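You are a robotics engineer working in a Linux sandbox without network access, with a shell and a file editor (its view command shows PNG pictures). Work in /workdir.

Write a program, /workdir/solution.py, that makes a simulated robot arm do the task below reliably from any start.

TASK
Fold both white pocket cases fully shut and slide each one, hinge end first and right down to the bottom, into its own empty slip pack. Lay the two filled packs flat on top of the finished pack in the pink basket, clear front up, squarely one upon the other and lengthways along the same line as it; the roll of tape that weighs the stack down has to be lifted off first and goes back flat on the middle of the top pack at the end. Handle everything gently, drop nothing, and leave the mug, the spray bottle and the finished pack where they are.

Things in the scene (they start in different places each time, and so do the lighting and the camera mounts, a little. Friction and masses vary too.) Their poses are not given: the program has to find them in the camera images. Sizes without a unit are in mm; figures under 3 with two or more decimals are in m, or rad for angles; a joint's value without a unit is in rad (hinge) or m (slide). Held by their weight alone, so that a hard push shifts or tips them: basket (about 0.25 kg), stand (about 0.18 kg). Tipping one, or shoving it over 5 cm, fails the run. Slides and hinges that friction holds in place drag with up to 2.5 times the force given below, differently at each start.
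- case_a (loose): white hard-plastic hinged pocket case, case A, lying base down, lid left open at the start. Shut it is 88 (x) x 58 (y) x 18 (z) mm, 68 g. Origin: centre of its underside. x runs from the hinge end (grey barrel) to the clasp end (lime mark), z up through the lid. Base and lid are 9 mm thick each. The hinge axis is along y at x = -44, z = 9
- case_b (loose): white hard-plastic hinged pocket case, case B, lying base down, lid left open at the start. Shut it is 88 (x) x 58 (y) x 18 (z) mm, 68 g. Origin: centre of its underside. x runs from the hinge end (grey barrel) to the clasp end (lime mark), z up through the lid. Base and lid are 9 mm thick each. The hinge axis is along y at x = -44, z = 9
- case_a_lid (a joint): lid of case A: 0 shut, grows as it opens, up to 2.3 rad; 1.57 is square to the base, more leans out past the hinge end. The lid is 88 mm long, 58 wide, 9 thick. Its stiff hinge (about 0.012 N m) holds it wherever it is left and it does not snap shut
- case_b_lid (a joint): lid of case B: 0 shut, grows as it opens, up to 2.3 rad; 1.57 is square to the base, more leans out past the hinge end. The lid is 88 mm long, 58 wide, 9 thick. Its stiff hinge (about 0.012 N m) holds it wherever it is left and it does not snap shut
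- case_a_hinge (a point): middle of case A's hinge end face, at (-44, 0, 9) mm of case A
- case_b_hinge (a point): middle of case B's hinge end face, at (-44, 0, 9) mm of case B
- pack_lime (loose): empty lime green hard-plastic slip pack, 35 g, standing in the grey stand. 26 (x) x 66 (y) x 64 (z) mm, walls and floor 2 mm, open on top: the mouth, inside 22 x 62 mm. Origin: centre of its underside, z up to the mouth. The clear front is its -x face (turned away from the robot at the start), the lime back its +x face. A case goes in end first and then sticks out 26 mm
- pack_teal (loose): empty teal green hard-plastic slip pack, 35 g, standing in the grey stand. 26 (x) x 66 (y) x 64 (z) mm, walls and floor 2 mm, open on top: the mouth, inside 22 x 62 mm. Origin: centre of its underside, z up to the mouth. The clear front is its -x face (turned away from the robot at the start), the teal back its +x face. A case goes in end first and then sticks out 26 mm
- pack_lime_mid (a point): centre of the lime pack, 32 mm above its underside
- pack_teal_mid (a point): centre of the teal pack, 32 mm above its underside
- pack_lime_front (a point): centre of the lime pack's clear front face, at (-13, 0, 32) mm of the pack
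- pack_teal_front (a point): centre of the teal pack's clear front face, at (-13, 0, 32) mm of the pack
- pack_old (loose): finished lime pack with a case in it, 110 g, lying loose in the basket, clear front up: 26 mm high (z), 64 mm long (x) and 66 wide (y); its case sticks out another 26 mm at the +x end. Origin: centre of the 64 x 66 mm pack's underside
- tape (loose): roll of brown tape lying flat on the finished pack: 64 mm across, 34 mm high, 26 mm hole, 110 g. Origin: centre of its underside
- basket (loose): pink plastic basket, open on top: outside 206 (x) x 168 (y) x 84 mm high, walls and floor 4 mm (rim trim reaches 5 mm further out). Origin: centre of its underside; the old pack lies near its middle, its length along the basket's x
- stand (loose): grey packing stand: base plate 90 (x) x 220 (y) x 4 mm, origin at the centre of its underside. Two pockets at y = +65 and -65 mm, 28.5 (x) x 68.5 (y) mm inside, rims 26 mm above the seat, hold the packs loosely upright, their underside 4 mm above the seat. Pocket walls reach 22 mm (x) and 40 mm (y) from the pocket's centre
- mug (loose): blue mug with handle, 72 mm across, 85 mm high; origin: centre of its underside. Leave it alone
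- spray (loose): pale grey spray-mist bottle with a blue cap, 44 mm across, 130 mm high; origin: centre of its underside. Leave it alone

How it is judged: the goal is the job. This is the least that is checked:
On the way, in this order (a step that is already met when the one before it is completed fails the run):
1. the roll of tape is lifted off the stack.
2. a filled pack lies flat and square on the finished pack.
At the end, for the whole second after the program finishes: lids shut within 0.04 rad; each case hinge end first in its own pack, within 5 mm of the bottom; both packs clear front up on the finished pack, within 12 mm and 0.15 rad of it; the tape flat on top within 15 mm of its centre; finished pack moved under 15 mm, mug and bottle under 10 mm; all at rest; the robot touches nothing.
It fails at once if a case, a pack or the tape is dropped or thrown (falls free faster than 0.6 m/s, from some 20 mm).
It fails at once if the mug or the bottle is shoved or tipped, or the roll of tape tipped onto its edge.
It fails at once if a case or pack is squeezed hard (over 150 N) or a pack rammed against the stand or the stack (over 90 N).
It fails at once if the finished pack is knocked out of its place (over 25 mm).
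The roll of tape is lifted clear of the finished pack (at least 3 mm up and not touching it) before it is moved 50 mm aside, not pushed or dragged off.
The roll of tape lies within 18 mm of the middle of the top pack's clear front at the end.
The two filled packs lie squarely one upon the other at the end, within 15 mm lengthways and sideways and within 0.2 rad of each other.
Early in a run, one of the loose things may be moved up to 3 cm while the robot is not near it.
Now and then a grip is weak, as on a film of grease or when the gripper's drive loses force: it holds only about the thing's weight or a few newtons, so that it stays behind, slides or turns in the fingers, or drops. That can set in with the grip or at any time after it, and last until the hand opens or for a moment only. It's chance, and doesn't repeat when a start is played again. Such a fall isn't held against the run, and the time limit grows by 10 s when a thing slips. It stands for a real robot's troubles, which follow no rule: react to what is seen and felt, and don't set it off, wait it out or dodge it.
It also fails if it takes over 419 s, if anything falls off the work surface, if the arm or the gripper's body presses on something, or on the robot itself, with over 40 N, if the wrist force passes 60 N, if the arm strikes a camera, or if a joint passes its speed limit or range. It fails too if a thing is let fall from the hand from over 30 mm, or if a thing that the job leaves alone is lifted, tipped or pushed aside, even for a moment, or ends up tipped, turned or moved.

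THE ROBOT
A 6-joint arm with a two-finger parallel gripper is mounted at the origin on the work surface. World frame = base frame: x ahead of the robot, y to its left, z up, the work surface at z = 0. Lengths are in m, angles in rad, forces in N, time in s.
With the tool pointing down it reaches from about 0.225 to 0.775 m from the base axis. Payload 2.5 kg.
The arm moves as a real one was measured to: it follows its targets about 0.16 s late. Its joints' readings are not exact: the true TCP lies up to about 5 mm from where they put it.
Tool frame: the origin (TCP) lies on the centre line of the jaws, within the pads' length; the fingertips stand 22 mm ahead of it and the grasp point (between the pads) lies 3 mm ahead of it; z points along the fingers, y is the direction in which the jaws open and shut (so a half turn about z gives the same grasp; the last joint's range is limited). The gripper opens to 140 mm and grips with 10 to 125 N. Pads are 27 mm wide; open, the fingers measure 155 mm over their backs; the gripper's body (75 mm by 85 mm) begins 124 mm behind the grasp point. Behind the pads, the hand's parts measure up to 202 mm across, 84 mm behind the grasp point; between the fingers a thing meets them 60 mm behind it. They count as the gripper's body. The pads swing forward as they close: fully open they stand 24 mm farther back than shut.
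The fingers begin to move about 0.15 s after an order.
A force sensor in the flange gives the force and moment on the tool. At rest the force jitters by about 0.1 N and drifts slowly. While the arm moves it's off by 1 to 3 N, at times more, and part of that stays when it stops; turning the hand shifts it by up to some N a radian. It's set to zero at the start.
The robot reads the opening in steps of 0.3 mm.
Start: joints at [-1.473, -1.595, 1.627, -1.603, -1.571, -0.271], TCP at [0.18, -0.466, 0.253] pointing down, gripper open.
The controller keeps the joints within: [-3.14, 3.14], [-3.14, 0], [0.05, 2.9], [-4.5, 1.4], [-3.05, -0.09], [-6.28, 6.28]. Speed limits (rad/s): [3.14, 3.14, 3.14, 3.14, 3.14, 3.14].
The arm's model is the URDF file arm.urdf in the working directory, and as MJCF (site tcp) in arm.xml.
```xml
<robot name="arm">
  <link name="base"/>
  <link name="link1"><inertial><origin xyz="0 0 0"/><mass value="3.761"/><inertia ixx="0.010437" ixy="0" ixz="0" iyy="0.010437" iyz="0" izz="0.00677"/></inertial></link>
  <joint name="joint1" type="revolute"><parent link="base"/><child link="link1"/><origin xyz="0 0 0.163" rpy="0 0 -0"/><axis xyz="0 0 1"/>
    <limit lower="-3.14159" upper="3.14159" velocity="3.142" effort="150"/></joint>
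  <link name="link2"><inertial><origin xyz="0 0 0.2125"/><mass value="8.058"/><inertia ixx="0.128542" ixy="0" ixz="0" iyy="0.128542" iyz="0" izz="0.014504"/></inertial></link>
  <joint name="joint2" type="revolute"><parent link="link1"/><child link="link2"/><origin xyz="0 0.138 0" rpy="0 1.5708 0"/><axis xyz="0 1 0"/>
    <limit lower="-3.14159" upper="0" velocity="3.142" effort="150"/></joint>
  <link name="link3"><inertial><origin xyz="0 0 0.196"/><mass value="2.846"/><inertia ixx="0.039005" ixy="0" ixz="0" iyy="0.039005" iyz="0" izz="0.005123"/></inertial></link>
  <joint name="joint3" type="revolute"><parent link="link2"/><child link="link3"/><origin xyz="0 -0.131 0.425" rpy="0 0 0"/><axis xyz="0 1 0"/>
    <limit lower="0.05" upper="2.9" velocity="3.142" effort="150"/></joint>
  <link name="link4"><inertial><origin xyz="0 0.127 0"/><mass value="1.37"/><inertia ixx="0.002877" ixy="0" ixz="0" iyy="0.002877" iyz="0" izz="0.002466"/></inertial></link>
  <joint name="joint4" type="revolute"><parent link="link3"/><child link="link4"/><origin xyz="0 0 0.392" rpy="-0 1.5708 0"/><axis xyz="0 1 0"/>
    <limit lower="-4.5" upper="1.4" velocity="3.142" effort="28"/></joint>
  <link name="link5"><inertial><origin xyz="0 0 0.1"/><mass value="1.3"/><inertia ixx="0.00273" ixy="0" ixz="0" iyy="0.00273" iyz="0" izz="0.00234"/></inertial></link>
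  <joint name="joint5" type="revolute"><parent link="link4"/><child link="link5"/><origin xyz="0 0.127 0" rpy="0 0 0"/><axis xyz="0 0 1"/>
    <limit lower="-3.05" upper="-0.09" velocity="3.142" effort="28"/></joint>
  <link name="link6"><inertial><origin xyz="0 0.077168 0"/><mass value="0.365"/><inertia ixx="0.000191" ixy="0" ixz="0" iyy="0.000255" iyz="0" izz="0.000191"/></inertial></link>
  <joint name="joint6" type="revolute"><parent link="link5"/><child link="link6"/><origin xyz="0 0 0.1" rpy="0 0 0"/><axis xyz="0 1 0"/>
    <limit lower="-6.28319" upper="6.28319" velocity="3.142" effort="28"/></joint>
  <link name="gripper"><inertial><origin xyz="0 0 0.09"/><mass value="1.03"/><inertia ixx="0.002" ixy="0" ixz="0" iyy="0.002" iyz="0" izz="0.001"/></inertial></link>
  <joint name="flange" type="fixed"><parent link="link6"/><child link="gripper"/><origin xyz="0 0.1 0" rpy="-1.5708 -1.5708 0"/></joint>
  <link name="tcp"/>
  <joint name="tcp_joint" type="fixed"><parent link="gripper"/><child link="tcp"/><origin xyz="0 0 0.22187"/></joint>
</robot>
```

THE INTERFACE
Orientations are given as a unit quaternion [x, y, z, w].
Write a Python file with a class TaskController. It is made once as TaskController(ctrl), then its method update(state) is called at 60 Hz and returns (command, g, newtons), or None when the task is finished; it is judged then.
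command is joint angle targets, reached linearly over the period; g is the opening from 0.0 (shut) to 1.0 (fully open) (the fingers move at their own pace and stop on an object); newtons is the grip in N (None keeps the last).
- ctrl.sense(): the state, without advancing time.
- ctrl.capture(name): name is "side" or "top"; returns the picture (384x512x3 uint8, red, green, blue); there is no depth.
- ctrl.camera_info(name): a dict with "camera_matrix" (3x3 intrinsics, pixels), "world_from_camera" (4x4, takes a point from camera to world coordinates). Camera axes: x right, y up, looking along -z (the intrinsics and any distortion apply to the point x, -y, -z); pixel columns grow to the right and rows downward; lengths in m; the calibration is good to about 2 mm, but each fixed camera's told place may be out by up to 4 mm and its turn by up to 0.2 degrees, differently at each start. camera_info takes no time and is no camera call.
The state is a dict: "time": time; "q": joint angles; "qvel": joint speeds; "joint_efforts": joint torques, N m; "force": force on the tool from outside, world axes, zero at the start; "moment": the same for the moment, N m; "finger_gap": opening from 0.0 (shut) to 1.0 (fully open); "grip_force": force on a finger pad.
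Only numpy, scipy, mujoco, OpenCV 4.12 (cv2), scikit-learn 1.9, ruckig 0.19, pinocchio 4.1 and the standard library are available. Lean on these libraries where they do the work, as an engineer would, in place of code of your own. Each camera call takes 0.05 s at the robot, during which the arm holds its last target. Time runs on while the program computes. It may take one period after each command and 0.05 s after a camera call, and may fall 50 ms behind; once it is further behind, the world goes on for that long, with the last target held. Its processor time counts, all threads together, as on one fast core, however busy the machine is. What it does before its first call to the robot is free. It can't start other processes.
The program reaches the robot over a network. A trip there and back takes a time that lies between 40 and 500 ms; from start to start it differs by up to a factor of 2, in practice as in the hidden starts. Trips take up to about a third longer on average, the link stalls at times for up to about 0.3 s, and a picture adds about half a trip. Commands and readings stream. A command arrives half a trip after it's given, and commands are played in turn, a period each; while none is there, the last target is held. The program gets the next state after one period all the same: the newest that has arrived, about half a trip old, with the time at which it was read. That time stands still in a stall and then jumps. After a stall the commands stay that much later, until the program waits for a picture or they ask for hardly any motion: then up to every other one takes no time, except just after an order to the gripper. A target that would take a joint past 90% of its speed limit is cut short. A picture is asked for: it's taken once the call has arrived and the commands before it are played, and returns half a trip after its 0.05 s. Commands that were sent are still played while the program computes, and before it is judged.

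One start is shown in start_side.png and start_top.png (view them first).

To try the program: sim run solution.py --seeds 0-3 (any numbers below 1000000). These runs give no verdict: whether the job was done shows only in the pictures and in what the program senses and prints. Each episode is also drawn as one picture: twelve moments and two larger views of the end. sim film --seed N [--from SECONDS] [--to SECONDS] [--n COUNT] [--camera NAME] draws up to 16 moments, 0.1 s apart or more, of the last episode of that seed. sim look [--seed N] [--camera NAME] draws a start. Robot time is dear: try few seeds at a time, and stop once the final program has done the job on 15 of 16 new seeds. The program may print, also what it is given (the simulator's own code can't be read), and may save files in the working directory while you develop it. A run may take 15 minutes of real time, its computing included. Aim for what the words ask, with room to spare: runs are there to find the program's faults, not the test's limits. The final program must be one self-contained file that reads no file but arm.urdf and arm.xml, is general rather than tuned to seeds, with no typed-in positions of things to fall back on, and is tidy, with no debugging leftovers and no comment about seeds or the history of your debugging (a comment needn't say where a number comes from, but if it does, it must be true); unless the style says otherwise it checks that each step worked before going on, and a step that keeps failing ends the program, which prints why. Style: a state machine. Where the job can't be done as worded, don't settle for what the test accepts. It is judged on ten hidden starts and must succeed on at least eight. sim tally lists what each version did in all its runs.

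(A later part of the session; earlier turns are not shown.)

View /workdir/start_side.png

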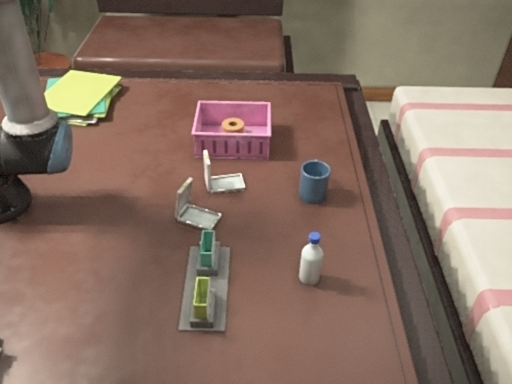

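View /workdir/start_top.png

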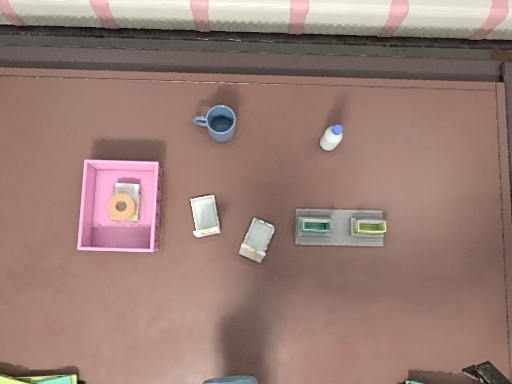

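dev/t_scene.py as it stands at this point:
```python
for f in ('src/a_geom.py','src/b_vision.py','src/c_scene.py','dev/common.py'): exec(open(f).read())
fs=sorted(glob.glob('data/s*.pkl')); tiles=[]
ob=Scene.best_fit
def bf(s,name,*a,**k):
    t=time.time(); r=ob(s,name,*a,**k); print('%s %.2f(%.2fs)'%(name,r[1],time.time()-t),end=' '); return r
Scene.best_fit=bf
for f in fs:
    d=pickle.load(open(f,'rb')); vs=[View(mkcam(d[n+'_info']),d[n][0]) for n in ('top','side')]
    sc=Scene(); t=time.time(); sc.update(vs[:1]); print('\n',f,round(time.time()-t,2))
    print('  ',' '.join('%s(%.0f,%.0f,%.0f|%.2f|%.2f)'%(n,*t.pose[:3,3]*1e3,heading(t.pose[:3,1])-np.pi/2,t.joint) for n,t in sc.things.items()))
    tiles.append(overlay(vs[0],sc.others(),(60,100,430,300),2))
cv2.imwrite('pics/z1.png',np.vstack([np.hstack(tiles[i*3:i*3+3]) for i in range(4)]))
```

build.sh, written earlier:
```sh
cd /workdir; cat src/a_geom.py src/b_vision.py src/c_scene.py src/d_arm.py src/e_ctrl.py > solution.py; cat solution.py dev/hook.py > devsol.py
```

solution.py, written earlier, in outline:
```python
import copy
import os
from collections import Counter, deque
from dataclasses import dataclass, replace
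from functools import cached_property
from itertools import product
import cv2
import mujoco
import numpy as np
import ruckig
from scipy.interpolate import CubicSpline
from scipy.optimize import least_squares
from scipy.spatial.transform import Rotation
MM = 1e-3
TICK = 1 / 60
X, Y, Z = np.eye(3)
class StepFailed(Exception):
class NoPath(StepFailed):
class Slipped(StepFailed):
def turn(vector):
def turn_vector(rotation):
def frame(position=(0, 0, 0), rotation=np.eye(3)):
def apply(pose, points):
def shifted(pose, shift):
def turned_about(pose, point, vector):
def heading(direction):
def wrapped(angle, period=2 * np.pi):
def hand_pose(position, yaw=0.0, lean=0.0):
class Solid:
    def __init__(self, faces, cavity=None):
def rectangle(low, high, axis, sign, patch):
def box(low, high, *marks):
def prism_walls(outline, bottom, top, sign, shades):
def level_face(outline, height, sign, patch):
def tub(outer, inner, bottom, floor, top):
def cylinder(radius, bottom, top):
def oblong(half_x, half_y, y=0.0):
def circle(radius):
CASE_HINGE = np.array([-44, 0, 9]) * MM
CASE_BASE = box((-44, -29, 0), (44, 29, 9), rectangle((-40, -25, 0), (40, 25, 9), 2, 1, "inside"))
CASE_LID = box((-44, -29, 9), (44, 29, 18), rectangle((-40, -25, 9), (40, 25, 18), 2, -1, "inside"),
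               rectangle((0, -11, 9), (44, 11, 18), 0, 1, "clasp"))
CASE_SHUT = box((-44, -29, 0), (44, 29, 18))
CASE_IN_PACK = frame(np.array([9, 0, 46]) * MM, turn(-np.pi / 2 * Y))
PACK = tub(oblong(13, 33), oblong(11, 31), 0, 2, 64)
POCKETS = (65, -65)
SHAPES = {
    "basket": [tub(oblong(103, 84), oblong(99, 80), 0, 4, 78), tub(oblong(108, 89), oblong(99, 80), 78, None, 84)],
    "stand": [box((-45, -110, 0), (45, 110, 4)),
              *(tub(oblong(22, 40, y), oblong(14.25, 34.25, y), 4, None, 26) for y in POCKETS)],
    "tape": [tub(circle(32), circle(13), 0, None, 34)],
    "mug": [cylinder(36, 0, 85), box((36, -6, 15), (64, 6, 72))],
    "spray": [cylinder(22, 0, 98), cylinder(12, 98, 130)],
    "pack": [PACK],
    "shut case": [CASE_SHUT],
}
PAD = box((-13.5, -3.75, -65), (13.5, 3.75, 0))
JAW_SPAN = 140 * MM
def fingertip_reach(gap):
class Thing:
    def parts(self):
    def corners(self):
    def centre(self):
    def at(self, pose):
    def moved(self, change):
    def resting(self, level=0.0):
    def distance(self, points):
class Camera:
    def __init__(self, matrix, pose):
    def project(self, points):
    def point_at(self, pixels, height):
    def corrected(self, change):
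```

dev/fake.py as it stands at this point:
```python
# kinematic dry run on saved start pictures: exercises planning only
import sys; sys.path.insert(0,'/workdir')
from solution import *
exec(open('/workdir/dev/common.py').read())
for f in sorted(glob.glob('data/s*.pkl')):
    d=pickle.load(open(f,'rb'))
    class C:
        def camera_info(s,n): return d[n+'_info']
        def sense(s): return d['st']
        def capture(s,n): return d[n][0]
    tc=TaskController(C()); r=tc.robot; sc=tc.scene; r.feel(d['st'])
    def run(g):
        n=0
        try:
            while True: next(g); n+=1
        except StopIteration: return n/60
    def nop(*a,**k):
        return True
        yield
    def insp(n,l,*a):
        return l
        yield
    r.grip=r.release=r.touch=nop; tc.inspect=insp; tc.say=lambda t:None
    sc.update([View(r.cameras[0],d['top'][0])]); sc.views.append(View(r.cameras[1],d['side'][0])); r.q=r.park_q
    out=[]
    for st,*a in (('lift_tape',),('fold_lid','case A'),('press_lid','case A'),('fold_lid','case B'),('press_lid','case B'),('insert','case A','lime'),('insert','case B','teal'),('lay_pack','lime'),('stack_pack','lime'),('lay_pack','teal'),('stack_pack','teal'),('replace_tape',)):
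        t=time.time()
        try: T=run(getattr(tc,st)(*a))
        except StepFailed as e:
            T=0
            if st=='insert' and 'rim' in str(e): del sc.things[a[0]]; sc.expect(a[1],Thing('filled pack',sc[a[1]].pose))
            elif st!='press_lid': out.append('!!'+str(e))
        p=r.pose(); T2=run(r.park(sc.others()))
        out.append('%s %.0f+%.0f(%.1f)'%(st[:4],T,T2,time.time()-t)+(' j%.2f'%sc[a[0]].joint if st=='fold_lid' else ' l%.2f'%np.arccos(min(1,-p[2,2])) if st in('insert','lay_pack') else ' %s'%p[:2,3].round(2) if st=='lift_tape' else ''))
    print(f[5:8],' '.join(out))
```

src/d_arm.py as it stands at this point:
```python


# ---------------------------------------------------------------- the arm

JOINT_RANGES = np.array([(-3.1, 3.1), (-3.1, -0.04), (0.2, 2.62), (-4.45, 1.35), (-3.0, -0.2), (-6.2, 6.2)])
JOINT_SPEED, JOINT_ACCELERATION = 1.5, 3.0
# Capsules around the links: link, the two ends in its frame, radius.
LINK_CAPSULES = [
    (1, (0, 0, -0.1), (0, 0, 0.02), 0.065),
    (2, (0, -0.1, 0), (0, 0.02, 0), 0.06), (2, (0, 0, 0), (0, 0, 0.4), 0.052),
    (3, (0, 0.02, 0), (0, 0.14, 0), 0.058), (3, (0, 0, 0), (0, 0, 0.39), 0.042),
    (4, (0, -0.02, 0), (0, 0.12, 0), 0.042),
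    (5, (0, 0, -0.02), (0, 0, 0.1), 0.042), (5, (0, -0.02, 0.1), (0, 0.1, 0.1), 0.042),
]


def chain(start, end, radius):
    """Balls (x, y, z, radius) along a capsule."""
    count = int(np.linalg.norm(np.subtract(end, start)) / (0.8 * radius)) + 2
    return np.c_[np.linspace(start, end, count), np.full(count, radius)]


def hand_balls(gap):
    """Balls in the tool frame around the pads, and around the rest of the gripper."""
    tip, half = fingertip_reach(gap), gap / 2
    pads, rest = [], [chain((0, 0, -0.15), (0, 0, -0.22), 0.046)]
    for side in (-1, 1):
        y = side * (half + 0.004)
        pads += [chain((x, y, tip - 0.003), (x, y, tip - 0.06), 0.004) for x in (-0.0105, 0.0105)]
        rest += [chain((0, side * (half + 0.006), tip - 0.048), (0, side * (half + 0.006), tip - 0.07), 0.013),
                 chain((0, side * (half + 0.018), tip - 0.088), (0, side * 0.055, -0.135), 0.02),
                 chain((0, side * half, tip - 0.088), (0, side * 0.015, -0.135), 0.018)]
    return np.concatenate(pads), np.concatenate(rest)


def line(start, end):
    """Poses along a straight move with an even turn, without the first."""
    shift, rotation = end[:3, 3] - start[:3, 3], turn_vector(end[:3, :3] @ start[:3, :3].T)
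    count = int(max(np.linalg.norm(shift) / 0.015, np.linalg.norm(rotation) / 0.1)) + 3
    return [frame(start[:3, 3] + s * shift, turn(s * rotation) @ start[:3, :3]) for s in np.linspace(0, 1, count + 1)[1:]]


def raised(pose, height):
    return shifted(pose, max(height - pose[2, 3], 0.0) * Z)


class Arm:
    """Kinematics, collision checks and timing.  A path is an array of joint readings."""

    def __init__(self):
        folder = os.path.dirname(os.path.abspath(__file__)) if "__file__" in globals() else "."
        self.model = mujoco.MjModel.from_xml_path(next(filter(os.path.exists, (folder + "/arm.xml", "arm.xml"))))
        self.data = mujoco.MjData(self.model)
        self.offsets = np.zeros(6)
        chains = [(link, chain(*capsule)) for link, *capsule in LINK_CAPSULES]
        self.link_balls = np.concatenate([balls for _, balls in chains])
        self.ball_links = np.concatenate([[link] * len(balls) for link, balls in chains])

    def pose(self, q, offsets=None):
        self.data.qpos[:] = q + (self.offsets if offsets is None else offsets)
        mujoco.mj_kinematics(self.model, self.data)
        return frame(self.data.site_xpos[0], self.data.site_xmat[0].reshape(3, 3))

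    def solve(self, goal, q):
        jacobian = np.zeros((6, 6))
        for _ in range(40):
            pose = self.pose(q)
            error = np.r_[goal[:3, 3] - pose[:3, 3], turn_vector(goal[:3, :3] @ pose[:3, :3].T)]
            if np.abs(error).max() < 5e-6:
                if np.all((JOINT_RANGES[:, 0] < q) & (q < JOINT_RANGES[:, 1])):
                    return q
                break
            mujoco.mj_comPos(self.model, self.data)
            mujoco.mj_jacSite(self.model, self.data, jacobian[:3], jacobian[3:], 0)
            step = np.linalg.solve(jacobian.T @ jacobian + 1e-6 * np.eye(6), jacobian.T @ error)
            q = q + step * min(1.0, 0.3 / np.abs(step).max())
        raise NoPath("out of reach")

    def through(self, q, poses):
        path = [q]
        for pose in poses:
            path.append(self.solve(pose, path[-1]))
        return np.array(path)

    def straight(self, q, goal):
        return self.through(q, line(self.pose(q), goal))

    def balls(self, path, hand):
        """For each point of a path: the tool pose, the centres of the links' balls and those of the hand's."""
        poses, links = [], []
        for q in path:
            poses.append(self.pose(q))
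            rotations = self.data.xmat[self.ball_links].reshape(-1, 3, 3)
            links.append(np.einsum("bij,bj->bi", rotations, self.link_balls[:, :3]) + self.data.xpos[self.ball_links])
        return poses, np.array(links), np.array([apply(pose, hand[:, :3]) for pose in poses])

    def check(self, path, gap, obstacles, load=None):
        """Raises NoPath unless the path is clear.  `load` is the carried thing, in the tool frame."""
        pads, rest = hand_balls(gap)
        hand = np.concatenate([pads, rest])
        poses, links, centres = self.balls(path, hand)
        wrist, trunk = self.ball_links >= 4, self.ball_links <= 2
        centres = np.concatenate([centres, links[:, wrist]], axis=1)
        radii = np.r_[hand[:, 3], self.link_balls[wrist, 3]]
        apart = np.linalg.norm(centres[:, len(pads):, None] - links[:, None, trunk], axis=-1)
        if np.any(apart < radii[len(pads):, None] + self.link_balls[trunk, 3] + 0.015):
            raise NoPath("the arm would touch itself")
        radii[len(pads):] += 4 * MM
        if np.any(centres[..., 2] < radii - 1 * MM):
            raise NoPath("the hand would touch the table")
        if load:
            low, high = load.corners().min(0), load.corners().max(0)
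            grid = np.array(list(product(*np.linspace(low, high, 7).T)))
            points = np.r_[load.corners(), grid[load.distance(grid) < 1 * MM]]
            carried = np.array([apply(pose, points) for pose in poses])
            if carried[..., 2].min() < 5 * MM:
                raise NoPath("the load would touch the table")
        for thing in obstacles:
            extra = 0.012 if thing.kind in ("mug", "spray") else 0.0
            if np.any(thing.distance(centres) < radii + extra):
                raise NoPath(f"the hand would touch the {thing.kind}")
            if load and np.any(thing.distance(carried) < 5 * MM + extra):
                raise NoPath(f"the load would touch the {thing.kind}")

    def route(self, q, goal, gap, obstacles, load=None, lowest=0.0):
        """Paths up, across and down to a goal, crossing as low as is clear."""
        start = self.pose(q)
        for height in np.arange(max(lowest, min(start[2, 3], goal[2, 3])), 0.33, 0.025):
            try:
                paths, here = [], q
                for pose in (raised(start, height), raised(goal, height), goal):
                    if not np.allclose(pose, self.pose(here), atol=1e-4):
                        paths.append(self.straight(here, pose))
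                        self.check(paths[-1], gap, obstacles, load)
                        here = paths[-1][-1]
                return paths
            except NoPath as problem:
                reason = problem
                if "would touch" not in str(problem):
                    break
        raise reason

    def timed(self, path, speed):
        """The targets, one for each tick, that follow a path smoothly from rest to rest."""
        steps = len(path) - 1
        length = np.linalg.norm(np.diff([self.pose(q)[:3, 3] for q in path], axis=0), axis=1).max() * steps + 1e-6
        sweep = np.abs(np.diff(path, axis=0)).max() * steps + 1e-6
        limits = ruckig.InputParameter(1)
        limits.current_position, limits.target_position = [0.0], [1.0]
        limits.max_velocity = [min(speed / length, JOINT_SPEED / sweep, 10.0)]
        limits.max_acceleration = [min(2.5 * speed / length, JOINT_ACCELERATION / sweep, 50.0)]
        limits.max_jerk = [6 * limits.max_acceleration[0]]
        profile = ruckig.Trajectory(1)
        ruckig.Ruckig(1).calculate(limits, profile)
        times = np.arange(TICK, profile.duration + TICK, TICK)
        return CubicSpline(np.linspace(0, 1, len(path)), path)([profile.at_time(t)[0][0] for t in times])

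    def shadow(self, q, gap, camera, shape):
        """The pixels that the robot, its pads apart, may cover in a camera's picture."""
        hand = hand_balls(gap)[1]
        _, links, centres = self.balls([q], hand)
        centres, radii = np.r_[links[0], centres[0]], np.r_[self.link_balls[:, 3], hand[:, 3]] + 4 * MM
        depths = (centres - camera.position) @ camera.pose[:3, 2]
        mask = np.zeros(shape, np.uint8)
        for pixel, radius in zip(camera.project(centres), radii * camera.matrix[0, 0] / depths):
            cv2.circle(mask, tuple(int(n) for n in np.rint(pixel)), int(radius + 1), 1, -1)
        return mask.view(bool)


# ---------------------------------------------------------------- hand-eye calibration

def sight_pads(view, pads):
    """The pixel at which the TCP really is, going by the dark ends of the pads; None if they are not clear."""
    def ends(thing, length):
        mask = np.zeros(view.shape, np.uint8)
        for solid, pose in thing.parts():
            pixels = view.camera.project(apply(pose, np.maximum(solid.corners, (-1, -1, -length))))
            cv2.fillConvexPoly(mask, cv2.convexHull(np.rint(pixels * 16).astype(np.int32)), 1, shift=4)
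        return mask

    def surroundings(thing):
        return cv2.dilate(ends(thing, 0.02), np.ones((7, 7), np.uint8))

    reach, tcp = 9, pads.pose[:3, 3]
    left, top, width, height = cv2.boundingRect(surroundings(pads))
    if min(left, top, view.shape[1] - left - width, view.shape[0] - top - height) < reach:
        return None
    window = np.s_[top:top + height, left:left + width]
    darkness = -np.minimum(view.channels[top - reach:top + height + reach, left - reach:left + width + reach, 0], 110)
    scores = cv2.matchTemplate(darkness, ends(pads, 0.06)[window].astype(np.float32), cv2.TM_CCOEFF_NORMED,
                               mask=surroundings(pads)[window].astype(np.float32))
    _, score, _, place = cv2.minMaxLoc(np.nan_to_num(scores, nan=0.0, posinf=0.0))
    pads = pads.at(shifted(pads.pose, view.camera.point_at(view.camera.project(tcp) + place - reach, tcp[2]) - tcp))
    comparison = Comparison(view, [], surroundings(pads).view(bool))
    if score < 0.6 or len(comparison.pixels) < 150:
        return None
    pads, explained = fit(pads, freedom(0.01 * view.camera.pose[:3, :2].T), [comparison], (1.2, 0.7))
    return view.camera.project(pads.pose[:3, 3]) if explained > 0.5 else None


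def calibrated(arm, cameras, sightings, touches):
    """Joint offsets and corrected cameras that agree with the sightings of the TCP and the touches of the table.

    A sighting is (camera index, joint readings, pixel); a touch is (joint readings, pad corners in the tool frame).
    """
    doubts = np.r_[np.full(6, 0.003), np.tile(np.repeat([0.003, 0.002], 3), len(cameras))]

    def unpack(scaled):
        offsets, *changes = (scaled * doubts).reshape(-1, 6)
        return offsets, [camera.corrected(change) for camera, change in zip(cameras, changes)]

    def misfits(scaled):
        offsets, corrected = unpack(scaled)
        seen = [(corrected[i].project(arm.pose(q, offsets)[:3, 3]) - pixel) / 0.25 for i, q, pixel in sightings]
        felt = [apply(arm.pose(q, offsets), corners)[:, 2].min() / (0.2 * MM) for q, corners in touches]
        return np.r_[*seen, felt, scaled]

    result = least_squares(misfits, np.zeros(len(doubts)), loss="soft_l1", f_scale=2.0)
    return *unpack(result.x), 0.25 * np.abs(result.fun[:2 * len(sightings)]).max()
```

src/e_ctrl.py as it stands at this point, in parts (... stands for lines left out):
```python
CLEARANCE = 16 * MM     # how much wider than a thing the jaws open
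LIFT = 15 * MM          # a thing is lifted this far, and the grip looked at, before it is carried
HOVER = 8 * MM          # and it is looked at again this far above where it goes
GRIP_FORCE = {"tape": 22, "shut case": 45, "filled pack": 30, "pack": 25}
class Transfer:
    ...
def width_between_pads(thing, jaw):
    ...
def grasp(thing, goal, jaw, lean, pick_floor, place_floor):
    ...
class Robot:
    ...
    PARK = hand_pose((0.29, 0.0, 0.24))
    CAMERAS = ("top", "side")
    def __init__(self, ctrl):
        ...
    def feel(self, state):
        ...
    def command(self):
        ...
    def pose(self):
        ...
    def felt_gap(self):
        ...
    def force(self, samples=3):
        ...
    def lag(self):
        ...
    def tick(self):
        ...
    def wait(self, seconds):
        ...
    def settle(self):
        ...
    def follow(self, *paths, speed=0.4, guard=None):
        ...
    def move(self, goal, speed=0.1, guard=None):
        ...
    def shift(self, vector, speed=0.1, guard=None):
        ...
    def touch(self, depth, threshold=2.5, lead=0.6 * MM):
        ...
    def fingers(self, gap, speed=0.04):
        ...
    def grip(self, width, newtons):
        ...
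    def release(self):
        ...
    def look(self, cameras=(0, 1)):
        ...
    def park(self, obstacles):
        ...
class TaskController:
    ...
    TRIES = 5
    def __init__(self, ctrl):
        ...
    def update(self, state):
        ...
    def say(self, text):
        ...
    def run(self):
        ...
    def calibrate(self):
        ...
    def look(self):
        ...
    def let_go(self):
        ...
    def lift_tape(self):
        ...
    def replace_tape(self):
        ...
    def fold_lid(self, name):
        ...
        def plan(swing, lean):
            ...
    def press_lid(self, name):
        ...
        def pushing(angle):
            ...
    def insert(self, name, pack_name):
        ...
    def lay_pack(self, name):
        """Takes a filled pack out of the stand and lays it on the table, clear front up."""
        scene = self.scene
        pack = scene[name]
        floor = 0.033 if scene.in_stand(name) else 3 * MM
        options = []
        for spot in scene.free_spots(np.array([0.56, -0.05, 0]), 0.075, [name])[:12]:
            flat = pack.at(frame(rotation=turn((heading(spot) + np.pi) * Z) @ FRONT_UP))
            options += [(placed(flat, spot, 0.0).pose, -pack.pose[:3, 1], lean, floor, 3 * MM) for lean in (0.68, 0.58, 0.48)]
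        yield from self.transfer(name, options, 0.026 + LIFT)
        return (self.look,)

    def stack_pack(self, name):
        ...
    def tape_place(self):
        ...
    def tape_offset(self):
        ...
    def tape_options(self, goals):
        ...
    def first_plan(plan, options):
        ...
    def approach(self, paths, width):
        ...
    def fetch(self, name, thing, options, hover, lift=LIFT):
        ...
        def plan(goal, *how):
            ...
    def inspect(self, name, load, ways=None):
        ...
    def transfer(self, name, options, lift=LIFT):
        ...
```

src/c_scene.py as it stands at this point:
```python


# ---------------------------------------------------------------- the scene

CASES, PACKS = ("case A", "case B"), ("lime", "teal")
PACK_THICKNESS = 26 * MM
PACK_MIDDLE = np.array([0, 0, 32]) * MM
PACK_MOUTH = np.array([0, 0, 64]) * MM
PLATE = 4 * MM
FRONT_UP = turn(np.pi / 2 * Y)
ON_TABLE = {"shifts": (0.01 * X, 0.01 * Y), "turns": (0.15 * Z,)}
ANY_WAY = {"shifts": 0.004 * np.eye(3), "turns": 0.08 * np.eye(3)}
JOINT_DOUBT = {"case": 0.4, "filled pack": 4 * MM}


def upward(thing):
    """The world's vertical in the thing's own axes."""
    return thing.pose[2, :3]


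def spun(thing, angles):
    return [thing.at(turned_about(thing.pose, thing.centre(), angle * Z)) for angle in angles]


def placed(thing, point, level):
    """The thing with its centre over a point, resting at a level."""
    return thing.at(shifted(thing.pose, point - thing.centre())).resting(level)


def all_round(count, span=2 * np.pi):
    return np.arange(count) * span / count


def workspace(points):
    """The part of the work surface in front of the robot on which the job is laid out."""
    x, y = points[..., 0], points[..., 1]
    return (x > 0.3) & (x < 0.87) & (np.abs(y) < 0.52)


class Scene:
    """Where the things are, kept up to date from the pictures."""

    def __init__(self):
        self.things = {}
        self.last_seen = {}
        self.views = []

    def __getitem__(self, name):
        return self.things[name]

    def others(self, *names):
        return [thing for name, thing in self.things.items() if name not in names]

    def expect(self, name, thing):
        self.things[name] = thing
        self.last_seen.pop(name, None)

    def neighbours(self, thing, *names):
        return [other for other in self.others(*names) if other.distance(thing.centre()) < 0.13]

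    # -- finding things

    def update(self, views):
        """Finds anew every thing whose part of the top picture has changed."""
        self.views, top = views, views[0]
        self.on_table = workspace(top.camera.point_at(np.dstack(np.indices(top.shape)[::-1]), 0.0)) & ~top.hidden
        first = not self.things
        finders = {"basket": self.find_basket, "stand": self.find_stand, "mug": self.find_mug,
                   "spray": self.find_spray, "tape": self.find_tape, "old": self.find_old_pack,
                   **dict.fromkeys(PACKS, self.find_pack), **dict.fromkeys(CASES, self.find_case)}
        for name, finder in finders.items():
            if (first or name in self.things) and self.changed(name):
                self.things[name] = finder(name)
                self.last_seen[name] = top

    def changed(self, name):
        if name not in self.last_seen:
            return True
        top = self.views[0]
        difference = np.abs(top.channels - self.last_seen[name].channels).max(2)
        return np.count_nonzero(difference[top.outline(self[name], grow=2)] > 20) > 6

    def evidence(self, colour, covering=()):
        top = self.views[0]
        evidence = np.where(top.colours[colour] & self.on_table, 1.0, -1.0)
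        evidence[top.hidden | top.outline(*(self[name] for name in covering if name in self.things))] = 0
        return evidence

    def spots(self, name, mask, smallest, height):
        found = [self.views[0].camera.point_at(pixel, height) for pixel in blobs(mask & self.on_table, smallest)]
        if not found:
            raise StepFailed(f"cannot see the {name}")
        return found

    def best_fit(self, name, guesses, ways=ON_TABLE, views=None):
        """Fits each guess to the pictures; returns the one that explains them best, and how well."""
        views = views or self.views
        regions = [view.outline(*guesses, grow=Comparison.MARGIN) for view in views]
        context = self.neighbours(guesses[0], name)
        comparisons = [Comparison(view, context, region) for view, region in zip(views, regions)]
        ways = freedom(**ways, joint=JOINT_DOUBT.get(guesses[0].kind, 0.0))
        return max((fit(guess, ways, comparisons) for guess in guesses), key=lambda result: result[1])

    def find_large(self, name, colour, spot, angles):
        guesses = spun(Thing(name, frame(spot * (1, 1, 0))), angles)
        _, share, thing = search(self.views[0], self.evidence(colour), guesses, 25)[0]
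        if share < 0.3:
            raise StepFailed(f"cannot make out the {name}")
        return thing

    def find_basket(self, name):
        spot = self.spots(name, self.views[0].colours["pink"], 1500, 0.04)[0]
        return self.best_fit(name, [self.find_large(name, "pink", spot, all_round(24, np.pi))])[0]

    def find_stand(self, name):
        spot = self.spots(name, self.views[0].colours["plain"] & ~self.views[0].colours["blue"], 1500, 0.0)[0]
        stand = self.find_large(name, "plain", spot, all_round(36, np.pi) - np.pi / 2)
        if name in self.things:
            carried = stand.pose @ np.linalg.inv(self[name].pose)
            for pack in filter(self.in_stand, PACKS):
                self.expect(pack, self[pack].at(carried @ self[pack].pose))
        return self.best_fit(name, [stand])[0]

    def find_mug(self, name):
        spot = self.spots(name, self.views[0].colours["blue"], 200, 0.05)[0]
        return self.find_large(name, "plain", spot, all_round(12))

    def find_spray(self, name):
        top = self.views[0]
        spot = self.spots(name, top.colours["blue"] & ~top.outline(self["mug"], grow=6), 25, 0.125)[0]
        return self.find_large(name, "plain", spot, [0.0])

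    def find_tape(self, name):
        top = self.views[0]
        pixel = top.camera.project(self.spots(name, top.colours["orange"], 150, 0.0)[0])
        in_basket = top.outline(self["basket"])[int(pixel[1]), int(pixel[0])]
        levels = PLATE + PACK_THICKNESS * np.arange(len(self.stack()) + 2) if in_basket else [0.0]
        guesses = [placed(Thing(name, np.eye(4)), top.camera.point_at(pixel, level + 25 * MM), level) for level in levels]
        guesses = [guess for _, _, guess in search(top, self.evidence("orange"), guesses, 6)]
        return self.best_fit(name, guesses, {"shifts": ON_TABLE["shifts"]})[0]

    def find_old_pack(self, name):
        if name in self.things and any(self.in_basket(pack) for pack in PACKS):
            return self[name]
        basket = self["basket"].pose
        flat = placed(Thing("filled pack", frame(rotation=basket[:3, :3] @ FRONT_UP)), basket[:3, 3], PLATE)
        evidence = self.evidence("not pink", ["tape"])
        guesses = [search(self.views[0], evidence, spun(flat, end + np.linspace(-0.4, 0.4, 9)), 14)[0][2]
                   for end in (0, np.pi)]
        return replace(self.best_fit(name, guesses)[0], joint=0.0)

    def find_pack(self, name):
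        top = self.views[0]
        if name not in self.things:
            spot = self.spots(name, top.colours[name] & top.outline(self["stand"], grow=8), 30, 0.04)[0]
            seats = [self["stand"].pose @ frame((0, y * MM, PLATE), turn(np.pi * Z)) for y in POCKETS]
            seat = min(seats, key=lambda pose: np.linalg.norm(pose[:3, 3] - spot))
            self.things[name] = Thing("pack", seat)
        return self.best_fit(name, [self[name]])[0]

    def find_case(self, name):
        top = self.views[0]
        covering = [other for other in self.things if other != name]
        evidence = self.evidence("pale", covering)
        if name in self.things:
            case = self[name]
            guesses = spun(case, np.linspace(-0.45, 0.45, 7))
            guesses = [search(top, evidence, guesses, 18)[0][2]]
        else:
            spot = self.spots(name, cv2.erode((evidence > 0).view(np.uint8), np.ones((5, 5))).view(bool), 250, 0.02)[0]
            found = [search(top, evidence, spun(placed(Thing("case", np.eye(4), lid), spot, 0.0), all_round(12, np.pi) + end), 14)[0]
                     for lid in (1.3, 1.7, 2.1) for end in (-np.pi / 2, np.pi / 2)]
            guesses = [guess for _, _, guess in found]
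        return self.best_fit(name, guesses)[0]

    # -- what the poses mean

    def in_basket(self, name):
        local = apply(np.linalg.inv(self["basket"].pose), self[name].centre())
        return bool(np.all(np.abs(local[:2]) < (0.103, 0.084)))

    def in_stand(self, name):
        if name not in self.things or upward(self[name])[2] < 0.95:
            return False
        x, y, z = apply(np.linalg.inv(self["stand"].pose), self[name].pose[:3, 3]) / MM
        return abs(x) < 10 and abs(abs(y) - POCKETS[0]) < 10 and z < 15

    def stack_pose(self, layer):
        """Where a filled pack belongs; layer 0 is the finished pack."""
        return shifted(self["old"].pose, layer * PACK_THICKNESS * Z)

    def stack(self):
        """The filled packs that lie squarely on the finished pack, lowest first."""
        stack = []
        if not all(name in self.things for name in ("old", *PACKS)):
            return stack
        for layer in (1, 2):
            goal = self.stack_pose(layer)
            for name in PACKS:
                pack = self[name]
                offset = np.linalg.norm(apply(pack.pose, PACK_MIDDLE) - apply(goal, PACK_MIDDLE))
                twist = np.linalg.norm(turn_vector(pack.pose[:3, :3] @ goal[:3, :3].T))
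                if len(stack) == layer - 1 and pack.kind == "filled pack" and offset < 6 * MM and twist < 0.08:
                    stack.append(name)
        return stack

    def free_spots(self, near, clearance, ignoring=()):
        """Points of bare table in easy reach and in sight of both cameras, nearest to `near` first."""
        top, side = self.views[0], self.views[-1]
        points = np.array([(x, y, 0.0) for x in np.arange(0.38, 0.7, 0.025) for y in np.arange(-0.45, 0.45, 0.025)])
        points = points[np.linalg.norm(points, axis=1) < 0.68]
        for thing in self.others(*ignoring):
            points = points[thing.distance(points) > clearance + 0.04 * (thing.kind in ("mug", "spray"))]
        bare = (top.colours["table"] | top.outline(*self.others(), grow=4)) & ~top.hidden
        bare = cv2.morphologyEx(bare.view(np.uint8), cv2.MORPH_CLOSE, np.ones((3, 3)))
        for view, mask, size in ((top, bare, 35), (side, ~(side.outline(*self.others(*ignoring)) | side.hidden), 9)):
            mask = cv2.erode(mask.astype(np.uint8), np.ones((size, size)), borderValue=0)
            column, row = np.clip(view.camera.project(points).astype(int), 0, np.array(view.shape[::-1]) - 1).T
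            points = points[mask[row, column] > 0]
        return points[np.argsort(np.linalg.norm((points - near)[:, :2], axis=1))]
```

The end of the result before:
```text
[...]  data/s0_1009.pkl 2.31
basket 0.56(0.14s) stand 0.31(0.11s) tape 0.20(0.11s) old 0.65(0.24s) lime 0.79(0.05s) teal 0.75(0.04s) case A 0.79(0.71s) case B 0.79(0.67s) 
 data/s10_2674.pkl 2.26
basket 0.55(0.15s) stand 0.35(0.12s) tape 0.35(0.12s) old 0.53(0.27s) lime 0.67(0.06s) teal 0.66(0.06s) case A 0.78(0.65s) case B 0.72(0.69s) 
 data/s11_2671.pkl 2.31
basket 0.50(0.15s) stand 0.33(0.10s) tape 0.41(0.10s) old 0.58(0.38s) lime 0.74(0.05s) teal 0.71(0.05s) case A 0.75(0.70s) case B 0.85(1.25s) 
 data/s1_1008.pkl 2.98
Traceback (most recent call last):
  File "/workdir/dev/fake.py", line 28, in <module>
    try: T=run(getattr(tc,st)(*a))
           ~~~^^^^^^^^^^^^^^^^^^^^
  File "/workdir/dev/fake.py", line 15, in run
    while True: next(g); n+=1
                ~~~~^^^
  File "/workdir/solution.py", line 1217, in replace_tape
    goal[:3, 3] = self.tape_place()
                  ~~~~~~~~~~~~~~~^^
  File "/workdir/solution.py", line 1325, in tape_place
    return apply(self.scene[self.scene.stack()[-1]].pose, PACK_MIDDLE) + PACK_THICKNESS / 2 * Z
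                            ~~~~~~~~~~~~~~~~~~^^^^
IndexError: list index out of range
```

```bash
cd /workdir; wc -l src/*; sed -i 's/        except StepFailed as e:/        except (StepFailed,IndexError) as e:/' dev/fake.py; export OMP_NUM_THREADS=1; python dev/fake.py
```

```text
  232 src/a_geom.py
  239 src/b_vision.py
  220 src/c_scene.py
  219 src/d_arm.py
  498 src/e_ctrl.py
 1408 total
s0_ !!the hand would touch the tape lift 0+0(0.1) [0.29 0.  ] fold 5+2(0.0) j0.70 pres 0+2(0.0) fold 4+2(0.0) j0.70 pres 0+2(0.0) inse 0+2(0.2) l0.85 inse 0+2(0.3) l0.85 lay_ 10+3(0.1) l0.89 !!the load would touch the tape stac 0+0(0.4) !!out of reach lay_ 0+0(0.1) l0.00 !!out of reach stac 0+0(0.0) !!list index out of range repl 0+0(0.0)
s10 !!the hand would touch the tape lift 0+0(0.0) [0.29 0.  ] fold 5+2(0.0) j0.70 pres 0+2(0.0) fold 4+2(0.0) j0.70 pres 0+2(0.0) inse 0+2(0.2) l0.85 inse 0+2(0.2) l0.85 lay_ 10+3(0.1) l0.89 !!the hand would touch the tape stac 0+0(0.0) lay_ 11+3(0.2) l0.89 !!the hand would touch the tape stac 0+0(0.0) !!list index out of range repl 0+0(0.0)
s11 !!the hand would touch the filled pack lift 0+0(0.0) [0.29 0.  ] fold 4+2(0.0) j0.70 pres 0+2(0.0) fold 4+2(0.0) j0.70 pres 0+2(0.0) inse 0+1(0.2) l0.85 inse 0+1(0.3) l0.85 lay_ 9+3(0.1) l0.89 !!the hand would touch the tape stac 0+0(0.0) !!out of reach lay_ 0+0(0.2) l0.00 !!out of reach stac 0+0(0.0) !!list index out of range repl 0+0(0.0)
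s1_ !!the hand would touch the basket lift 0+0(0.0) [0.29 0.  ] fold 5+2(0.0) j0.70 pres 0+2(0.0) fold 4+2(0.0) j0.70 pres 0+2(0.0) inse 0+2(0.2) l0.85 inse 0+1(0.3) l0.85 lay_ 9+3(0.1) l0.89 !!the hand would touch the tape stac 0+0(0.0) !!out of reach lay_ 0+0(0.2) l0.00 !!out of reach stac 0+0(0.0) !!list index out of range repl 0+0(0.0)
s2_ lift 8+2(0.1) [0.38 0.3 ] fold 5+2(0.0) j0.70 pres 0+2(0.0) fold 4+2(0.0) j0.70 pres 0+2(0.0) inse 0+2(0.2) l1.05 inse 0+1(0.3) l0.85 lay_ 9+3(0.1) l0.89 stac 9+3(0.2) lay_ 10+3(0.1) l0.89 stac 8+3(0.2) repl 7+2(0.1)
s3_ !!the hand would touch the tape lift 0+0(0.0) [0.29 0.  ] fold 5+2(0.0) j0.70 pres 0+2(0.0) fold 4+2(0.0) j0.70 pres 0+2(0.0) !!the hand would touch the basket inse 0+0(0.0) l0.00 inse 0+2(0.2) l0.85 lay_ 12+3(0.2) l0.89 !!the hand would touch the tape stac 0+0(0.0) !!out of reach lay_ 0+0(0.1) l0.00 !!out of reach stac 0+0(0.0) !!list index out of range repl 0+0(0.0)
s4_ !!the hand would touch the filled pack lift 0+0(0.0) [0.29 0.  ] fold 5+2(0.0) j0.70 pres 0+2(0.0) fold 4+2(0.0) j0.70 pres 0+2(0.0) inse 0+2(0.3) l0.85 inse 0+2(0.2) l0.85 lay_ 12+3(0.2) l0.89 !!the load would touch the tape stac 0+0(0.5) !!out of reach lay_ 0+0(0.2) l0.00 !!out of reach stac 0+0(0.0) !!list index out of range repl 0+0(0.0)
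s5_ !!the hand would touch the filled pack lift 0+0(0.0) [0.29 0.  ] fold 4+2(0.0) j0.70 pres 0+2(0.0) fold 4+2(0.0) j0.70 pres 0+2(0.0) inse 0+1(0.2) l0.85 inse 0+1(0.4) l0.85 !!out of reach lay_ 0+0(0.1) l0.00 !!out of reach stac 0+0(0.0) !!out of reach lay_ 0+0(0.1) l0.00 !!out of reach stac 0+0(0.0) !!list index out of range repl 0+0(0.0)
s6_ !!the hand would touch the filled pack lift 0+0(0.0) [0.29 0.  ] fold 4+2(0.0) j0.70 pres 0+2(0.0) fold 4+2(0.0) j0.70 pres 0+2(0.0) inse 0+1(0.2) l0.85 inse 0+1(0.3) l0.85 lay_ 9+3(0.1) l0.89 !!the load would touch the tape stac 0+0(0.4) lay_ 11+3(0.1) l0.89 !!the load would touch the tape stac 0+0(0.4) !!list index out of range repl 0+0(0.0)
s7_ !!the hand would touch the filled pack lift 0+0(0.0) [0.29 0.  ] fold 4+2(0.0) j0.70 pres 0+2(0.0) fold 4+2(0.0) j0.70 pres 0+2(0.0) inse 0+2(0.2) l0.85 inse 0+2(0.3) l0.85 lay_ 9+3(0.1) l0.89 !!the load would touch the tape stac 0+0(0.4) lay_ 11+3(0.1) l0.89 !!the load would touch the tape stac 0+0(0.4) !!list index out of range repl 0+0(0.0)
s8_ lift 8+2(0.1) [0.38 0.3 ] fold 5+2(0.0) j0.70 pres 0+2(0.0) fold 4+2(0.0) j0.70 pres 0+2(0.0) inse 0+2(0.2) l0.85 inse 0+2(0.2) l0.85 lay_ 10+3(0.1) l0.89 stac 9+4(0.2) lay_ 12+3(0.1) l0.89 stac 9+4(0.2) repl 7+2(0.1)
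s9_ !!the hand would touch the filled pack lift 0+0(0.1) [0.29 0.  ] fold 5+2(0.0) j0.70 pres 0+2(0.0) fold 4+2(0.0) j0.70 pres 0+2(0.0) inse 0+1(0.2) l0.85 inse 0+1(0.3) l0.85 lay_ 9+3(0.1) l0.89 !!the load would touch the tape stac 0+0(0.4) lay_ 10+3(0.1) l0.89 !!the load would touch the tape stac 0+0(0.4) !!list index out of range repl 0+0(0.0)
```

```bash
cd /workdir; python - <<'E'
from solution import *
a=Arm(); q0=np.array([-1.473, -1.595, 1.627, -1.603, -1.571, -0.271])
JOINT_RANGES[2,1]=2.88; JOINT_RANGES[2,0]=0.06
pk=a.straight(q0,Robot.PARK)[-1]; print(pk)
def clear(q):
    pads,rest=hand_balls(.07); _,l,c=a.balls([q],rest); w,t=a.ball_links>=4,a.ball_links<=2
    c=np.r_[c[0],l[0,w]]; r=np.r_[rest[:,3],a.link_balls[w,3]]
    return (np.linalg.norm(c[:,None]-l[0,t],axis=-1)-r[:,None]-a.link_balls[t,3]).min()
print(clear(np.array([-1.34,-2.12,2.78,-2.45,-0.81,-1.25])),clear(pk))
for p,yaw,lean in [((.4,-.15,.08),0,-.72),((.56,-.05,.02),0,-.89),((.56,-.05,.02),0,-1),((.56,-.05,.06),0,-1.1),((.6,-.05,.06),0,-1.1),((.52,-.18,.15),.2,-.95),((.52,-.18,.15),-.2,-.95),((.42,0,.09),0,-.5)]+[((.56,-.335,z),y,l) for z in(.05,.15) for y in (-.15,.2) for l in (.68,.58,.48)]:
    try: q=a.straight(pk,hand_pose(p,yaw,lean))[-1]; print(p,yaw,lean,q.round(2),clear(q).round(3))
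    except NoPath as e: print(p,yaw,lean,e)
E
```

```text
[-0.4803279  -2.14948418  2.03939295 -1.46071074 -1.57079307 -0.48032422]
0.026778094046296406 0.18870597096509412
(0.4, -0.15, 0.08) 0 -0.72 [-1.27 -2.09  2.73 -2.47 -0.89 -1.17] 0.042
(0.56, -0.05, 0.02) 0 -0.89 [-0.6  -1.1   2.62 -3.88 -1.12 -0.41] 0.097
(0.56, -0.05, 0.02) 0 -1 [-0.65 -0.93  2.64 -4.18 -1.04 -0.39] 0.081
(0.56, -0.05, 0.06) 0 -1.1 [-0.68 -0.96  2.67 -4.28 -0.97 -0.35] 0.065
(0.6, -0.05, 0.06) 0 -1.1 [-0.59 -0.97  2.55 -4.18 -1.05 -0.3 ] 0.101
(0.52, -0.18, 0.15) 0.2 -0.95 [-1.11 -1.67  2.47 -2.72 -0.67 -1.15] 0.13
(0.52, -0.18, 0.15) -0.2 -0.95 [-0.93 -1.65  2.61 -3.34 -1.   -0.48] 0.09
(0.42, 0, 0.09) 0 -0.5 [-0.53 -2.03  2.61 -2.59 -1.33 -0.47] 0.085
(0.56, -0.335, 0.05) -0.15 0.68 [-0.61 -0.56  0.63 -1.02 -1.85 -0.37] 0.302
(0.56, -0.335, 0.05) -0.15 0.58 [-0.62 -0.67  0.82 -1.19 -1.82 -0.4 ] 0.297
(0.56, -0.335, 0.05) -0.15 0.48 [-0.64 -0.77  0.97 -1.35 -1.79 -0.44] 0.293
(0.56, -0.335, 0.05) 0.2 0.68 [-0.54 -0.67  0.87 -1.23 -2.01 -0.61] 0.296
(0.56, -0.335, 0.05) 0.2 0.58 [-0.56 -0.76  0.99 -1.36 -1.96 -0.67] 0.293
(0.56, -0.335, 0.05) 0.2 0.48 [-0.58 -0.83  1.11 -1.49 -1.9  -0.72] 0.29
(0.56, -0.335, 0.15) -0.15 0.68 [-0.61 -0.52  0.3  -0.72 -1.85 -0.37] 0.285
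(0.56, -0.335, 0.15) -0.15 0.58 [-0.62 -0.68  0.57 -0.94 -1.82 -0.4 ] 0.304
(0.56, -0.335, 0.15) -0.15 0.48 [-0.64 -0.79  0.77 -1.11 -1.79 -0.44] 0.299
(0.56, -0.335, 0.15) 0.2 0.68 [-0.54 -0.7   0.66 -0.99 -2.01 -0.61] 0.302
(0.56, -0.335, 0.15) 0.2 0.58 [-0.56 -0.79  0.8  -1.14 -1.96 -0.67] 0.298
(0.56, -0.335, 0.15) 0.2 0.48 [-0.58 -0.88  0.93 -1.27 -1.9  -0.72] 0.295
```

```bash
cd /workdir; python - <<'E'
import re
def sub(f,a,b):
    s=open(f).read(); assert a in s,(f,a); open(f,'w').write(s.replace(a,b))
sub('src/d_arm.py','(0.2, 2.62)','(0.35, 2.68)')
sub('src/d_arm.py','self.link_balls[trunk, 3] + 0.015','self.link_balls[trunk, 3] + 0.06')
sub('src/e_ctrl.py','np.array([0.56, -0.05, 0])','np.array([0.59, -0.06, 0])')
sub('src/c_scene.py','''"tape": self.find_tape, "old": self.find_old_pack,
                   **dict.fromkeys(PACKS, self.find_pack), **dict.fromkeys(CASES, self.find_case)}''','''"old": self.find_old_pack, **dict.fromkeys(PACKS, self.find_pack),
                   "tape": self.find_tape, **dict.fromkeys(CASES, self.find_case)}''')
s=open('src/c_scene.py').read()
a=s.index("        in_basket = top.outline"); b=s.index("    def find_old_pack")
s=s[:a]+'''        levels = [0.0, *PLATE + PACK_THICKNESS * np.arange(4)]
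        guesses = [placed(Thing(name, np.eye(4)), top.camera.point_at(pixel, level + 25 * MM), level) for level in levels]
        guesses = [guess for _, _, guess in search(top, self.evidence("orange"), guesses, 6)]
        guesses = [guess for guess in guesses if self.could_rest(name, guess)] or guesses
        return self.best_fit(name, guesses, {"shifts": ON_TABLE["shifts"]})[0]

'''+s[b:]
s=s.replace('''        evidence = self.evidence("not pink", ["tape"])
''','''        evidence = np.where(self.views[0].colours["orange"], 0.0, self.evidence("not pink"))
''')
s=s.replace('''        return replace(self.best_fit(name, guesses)[0], joint=0.0)
''','''        hidden = cv2.dilate(self.views[0].colours["orange"].view(np.uint8), np.ones((5, 5))).view(bool)
        views = self.views if "tape" in self.things else [View(top.camera, top.picture, hidden)]
        return replace(self.best_fit(name, guesses, views=views)[0], joint=0.0)
''').replace('''        basket = self["basket"].pose
''','''        top, basket = self.views[0], self["basket"].pose
''')
s=s.replace('''    def in_basket(self''','''    def could_rest(self, name, thing):
        """Whether the thing has something under it and is not inside anything else."""
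        centre, level = thing.centre(), thing.corners()[:, 2].min()
        core = centre + 0.5 * (thing.corners() - centre)
        foot = np.c_[core[:, :2], np.full(len(core), level)]
        others = self.others(name)
        inside = any(other.distance(core).min() < 2 * MM for other in others)
        return not inside and (level < 2 * MM or any(other.distance(foot).min() < 4 * MM for other in others))

    def in_basket(self''')
open('src/c_scene.py','w').write(s)
E
sh build.sh;  export OMP_NUM_THREADS=1; python dev/fake.py; python dev/t_scene.py | grep -o 'tape([^)]*)\|old([^)]*)' | paste - -
```

```text
s0_ lift 8+2(0.1) [0.38 0.27] fold 5+2(0.0) j0.70 pres 0+2(0.0) fold 4+2(0.0) j0.70 pres 0+2(0.0) inse 0+2(0.2) l0.85 inse 0+2(0.3) l0.85 lay_ 10+3(0.1) l0.89 stac 9+4(0.2) lay_ 11+3(0.1) l0.89 stac 9+4(0.2) repl 7+2(0.1)
s10 lift 8+3(0.1) [0.38 0.42] fold 5+2(0.0) j0.70 pres 0+2(0.0) fold 4+2(0.0) j0.70 pres 0+2(0.0) inse 0+2(0.2) l0.85 inse 0+2(0.2) l0.85 lay_ 10+3(0.1) l0.89 stac 9+3(0.2) lay_ 11+3(0.1) l0.89 stac 9+3(0.2) repl 8+2(0.1)
s11 lift 8+3(0.1) [0.4  0.35] fold 5+2(0.0) j0.70 pres 0+2(0.0) fold 4+2(0.0) j0.70 pres 0+2(0.0) inse 0+1(0.2) l0.85 inse 0+1(0.3) l0.85 lay_ 9+3(0.1) l0.89 stac 9+4(0.2) lay_ 10+3(0.1) l0.89 stac 9+4(0.2) repl 7+2(0.1)
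s1_ lift 8+2(0.1) [0.38 0.3 ] fold 5+2(0.0) j0.70 pres 0+2(0.0) fold 4+2(0.0) j0.70 pres 0+2(0.0) inse 0+2(0.2) l0.85 inse 0+1(0.2) l0.85 lay_ 9+3(0.1) l0.89 stac 9+4(0.2) lay_ 10+3(0.1) l0.89 stac 9+4(0.2) repl 7+2(0.1)
s2_ lift 8+2(0.1) [0.38 0.3 ] fold 5+2(0.0) j0.70 pres 0+2(0.0) fold 4+2(0.0) j0.70 pres 0+2(0.0) inse 0+2(0.2) l1.05 inse 0+1(0.3) l0.85 lay_ 9+3(0.1) l0.89 stac 9+3(0.2) lay_ 10+3(0.1) l0.89 stac 8+3(0.2) repl 7+2(0.1)
s3_ lift 8+2(0.1) [0.38 0.32] fold 5+2(0.0) j0.70 pres 0+2(0.0) fold 4+2(0.0) j0.70 pres 0+2(0.0) !!the hand would touch the basket inse 0+0(0.0) l0.00 inse 0+2(0.2) l0.85 lay_ 12+3(0.2) l0.89 stac 9+3(0.2) lay_ 10+3(0.1) l0.89 !!the hand would touch the pack stac 0+0(0.5) !!list index out of range repl 0+0(0.0)
s4_ lift 9+3(0.2) [0.38 0.42] fold 5+2(0.0) j0.70 pres 0+2(0.0) fold 4+2(0.0) j0.70 pres 0+2(0.0) inse 0+2(0.3) l0.85 inse 0+2(0.2) l0.85 lay_ 12+3(0.2) l0.89 stac 9+4(0.2) lay_ 10+3(0.1) l0.89 stac 9+4(0.2) repl 9+3(0.1)
s5_ lift 8+2(0.1) [0.38 0.3 ] fold 4+2(0.0) j0.70 pres 0+2(0.0) fold 4+2(0.0) j0.70 pres 0+2(0.0) inse 0+1(0.2) l0.85 inse 0+1(0.4) l0.85 !!out of reach lay_ 0+0(0.1) l0.00 !!out of reach stac 0+0(0.0) !!out of reach lay_ 0+0(0.1) l0.00 !!out of reach stac 0+0(0.0) !!list index out of range repl 0+0(0.0)
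s6_ lift 10+2(0.2) [ 0.38 -0.17] fold 4+2(0.0) j0.70 pres 0+2(0.0) fold 4+2(0.0) j0.70 pres 0+2(0.0) inse 0+1(0.3) l0.85 inse 0+1(0.2) l0.85 lay_ 9+3(0.1) l0.89 stac 9+4(0.2) lay_ 10+3(0.1) l0.89 stac 9+4(0.2) repl 9+3(0.2)
s7_ lift 8+2(0.1) [0.38 0.3 ] fold 4+2(0.0) j0.70 pres 0+2(0.0) fold 4+2(0.0) j0.70 pres 0+2(0.0) inse 0+2(0.2) l0.85 inse 0+2(0.2) l0.85 lay_ 9+3(0.1) l0.89 stac 9+4(0.2) lay_ 11+3(0.1) l0.89 stac 9+4(0.2) repl 7+2(0.1)
s8_ lift 8+2(0.1) [0.38 0.3 ] fold 5+2(0.0) j0.70 pres 0+2(0.0) fold 4+2(0.0) j0.70 pres 0+2(0.0) inse 0+2(0.2) l0.85 inse 0+2(0.2) l0.85 lay_ 10+3(0.1) l0.89 stac 9+4(0.2) lay_ 11+3(0.1) l0.99 stac 9+4(0.2) repl 7+2(0.1)
s9_ lift 9+3(0.1) [0.38 0.3 ] fold 5+2(0.0) j0.70 pres 0+2(0.0) fold 4+2(0.0) j0.70 pres 0+2(0.0) inse 0+1(0.2) l0.85 inse 0+1(0.4) l0.95 lay_ 9+3(0.1) l0.89 stac 9+4(0.2) lay_ 10+3(0.1) l0.89 stac 9+4(0.2) repl 8+3(0.1)
old(521,314,17|0.09|0.00)	tape(556,315,30|0.00|0.00)
old(503,307,17|-0.17|0.00)	tape(540,303,30|0.00|0.00)
old(545,281,17|-0.02|0.00)	tape(579,286,30|0.00|0.00)
old(548,295,17|-0.06|0.00)	tape(575,299,30|0.00|0.00)
old(542,299,17|-0.16|0.00)	tape(580,295,30|0.00|0.00)
old(524,298,17|-0.16|0.00)	tape(556,296,30|0.00|0.00)
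old(507,287,17|-0.04|0.00)	tape(541,282,30|0.00|0.00)
old(537,308,17|-0.11|0.00)	tape(564,312,30|0.00|0.00)
old(527,310,17|0.04|0.00)	tape(555,311,30|0.00|0.00)
old(525,314,17|-0.02|0.00)	tape(563,314,30|0.00|0.00)
old(535,294,17|-0.07|0.00)	tape(565,288,30|0.00|0.00)
old(553,289,17|0.16|0.00)	tape(579,296,30|0.00|0.00)
```

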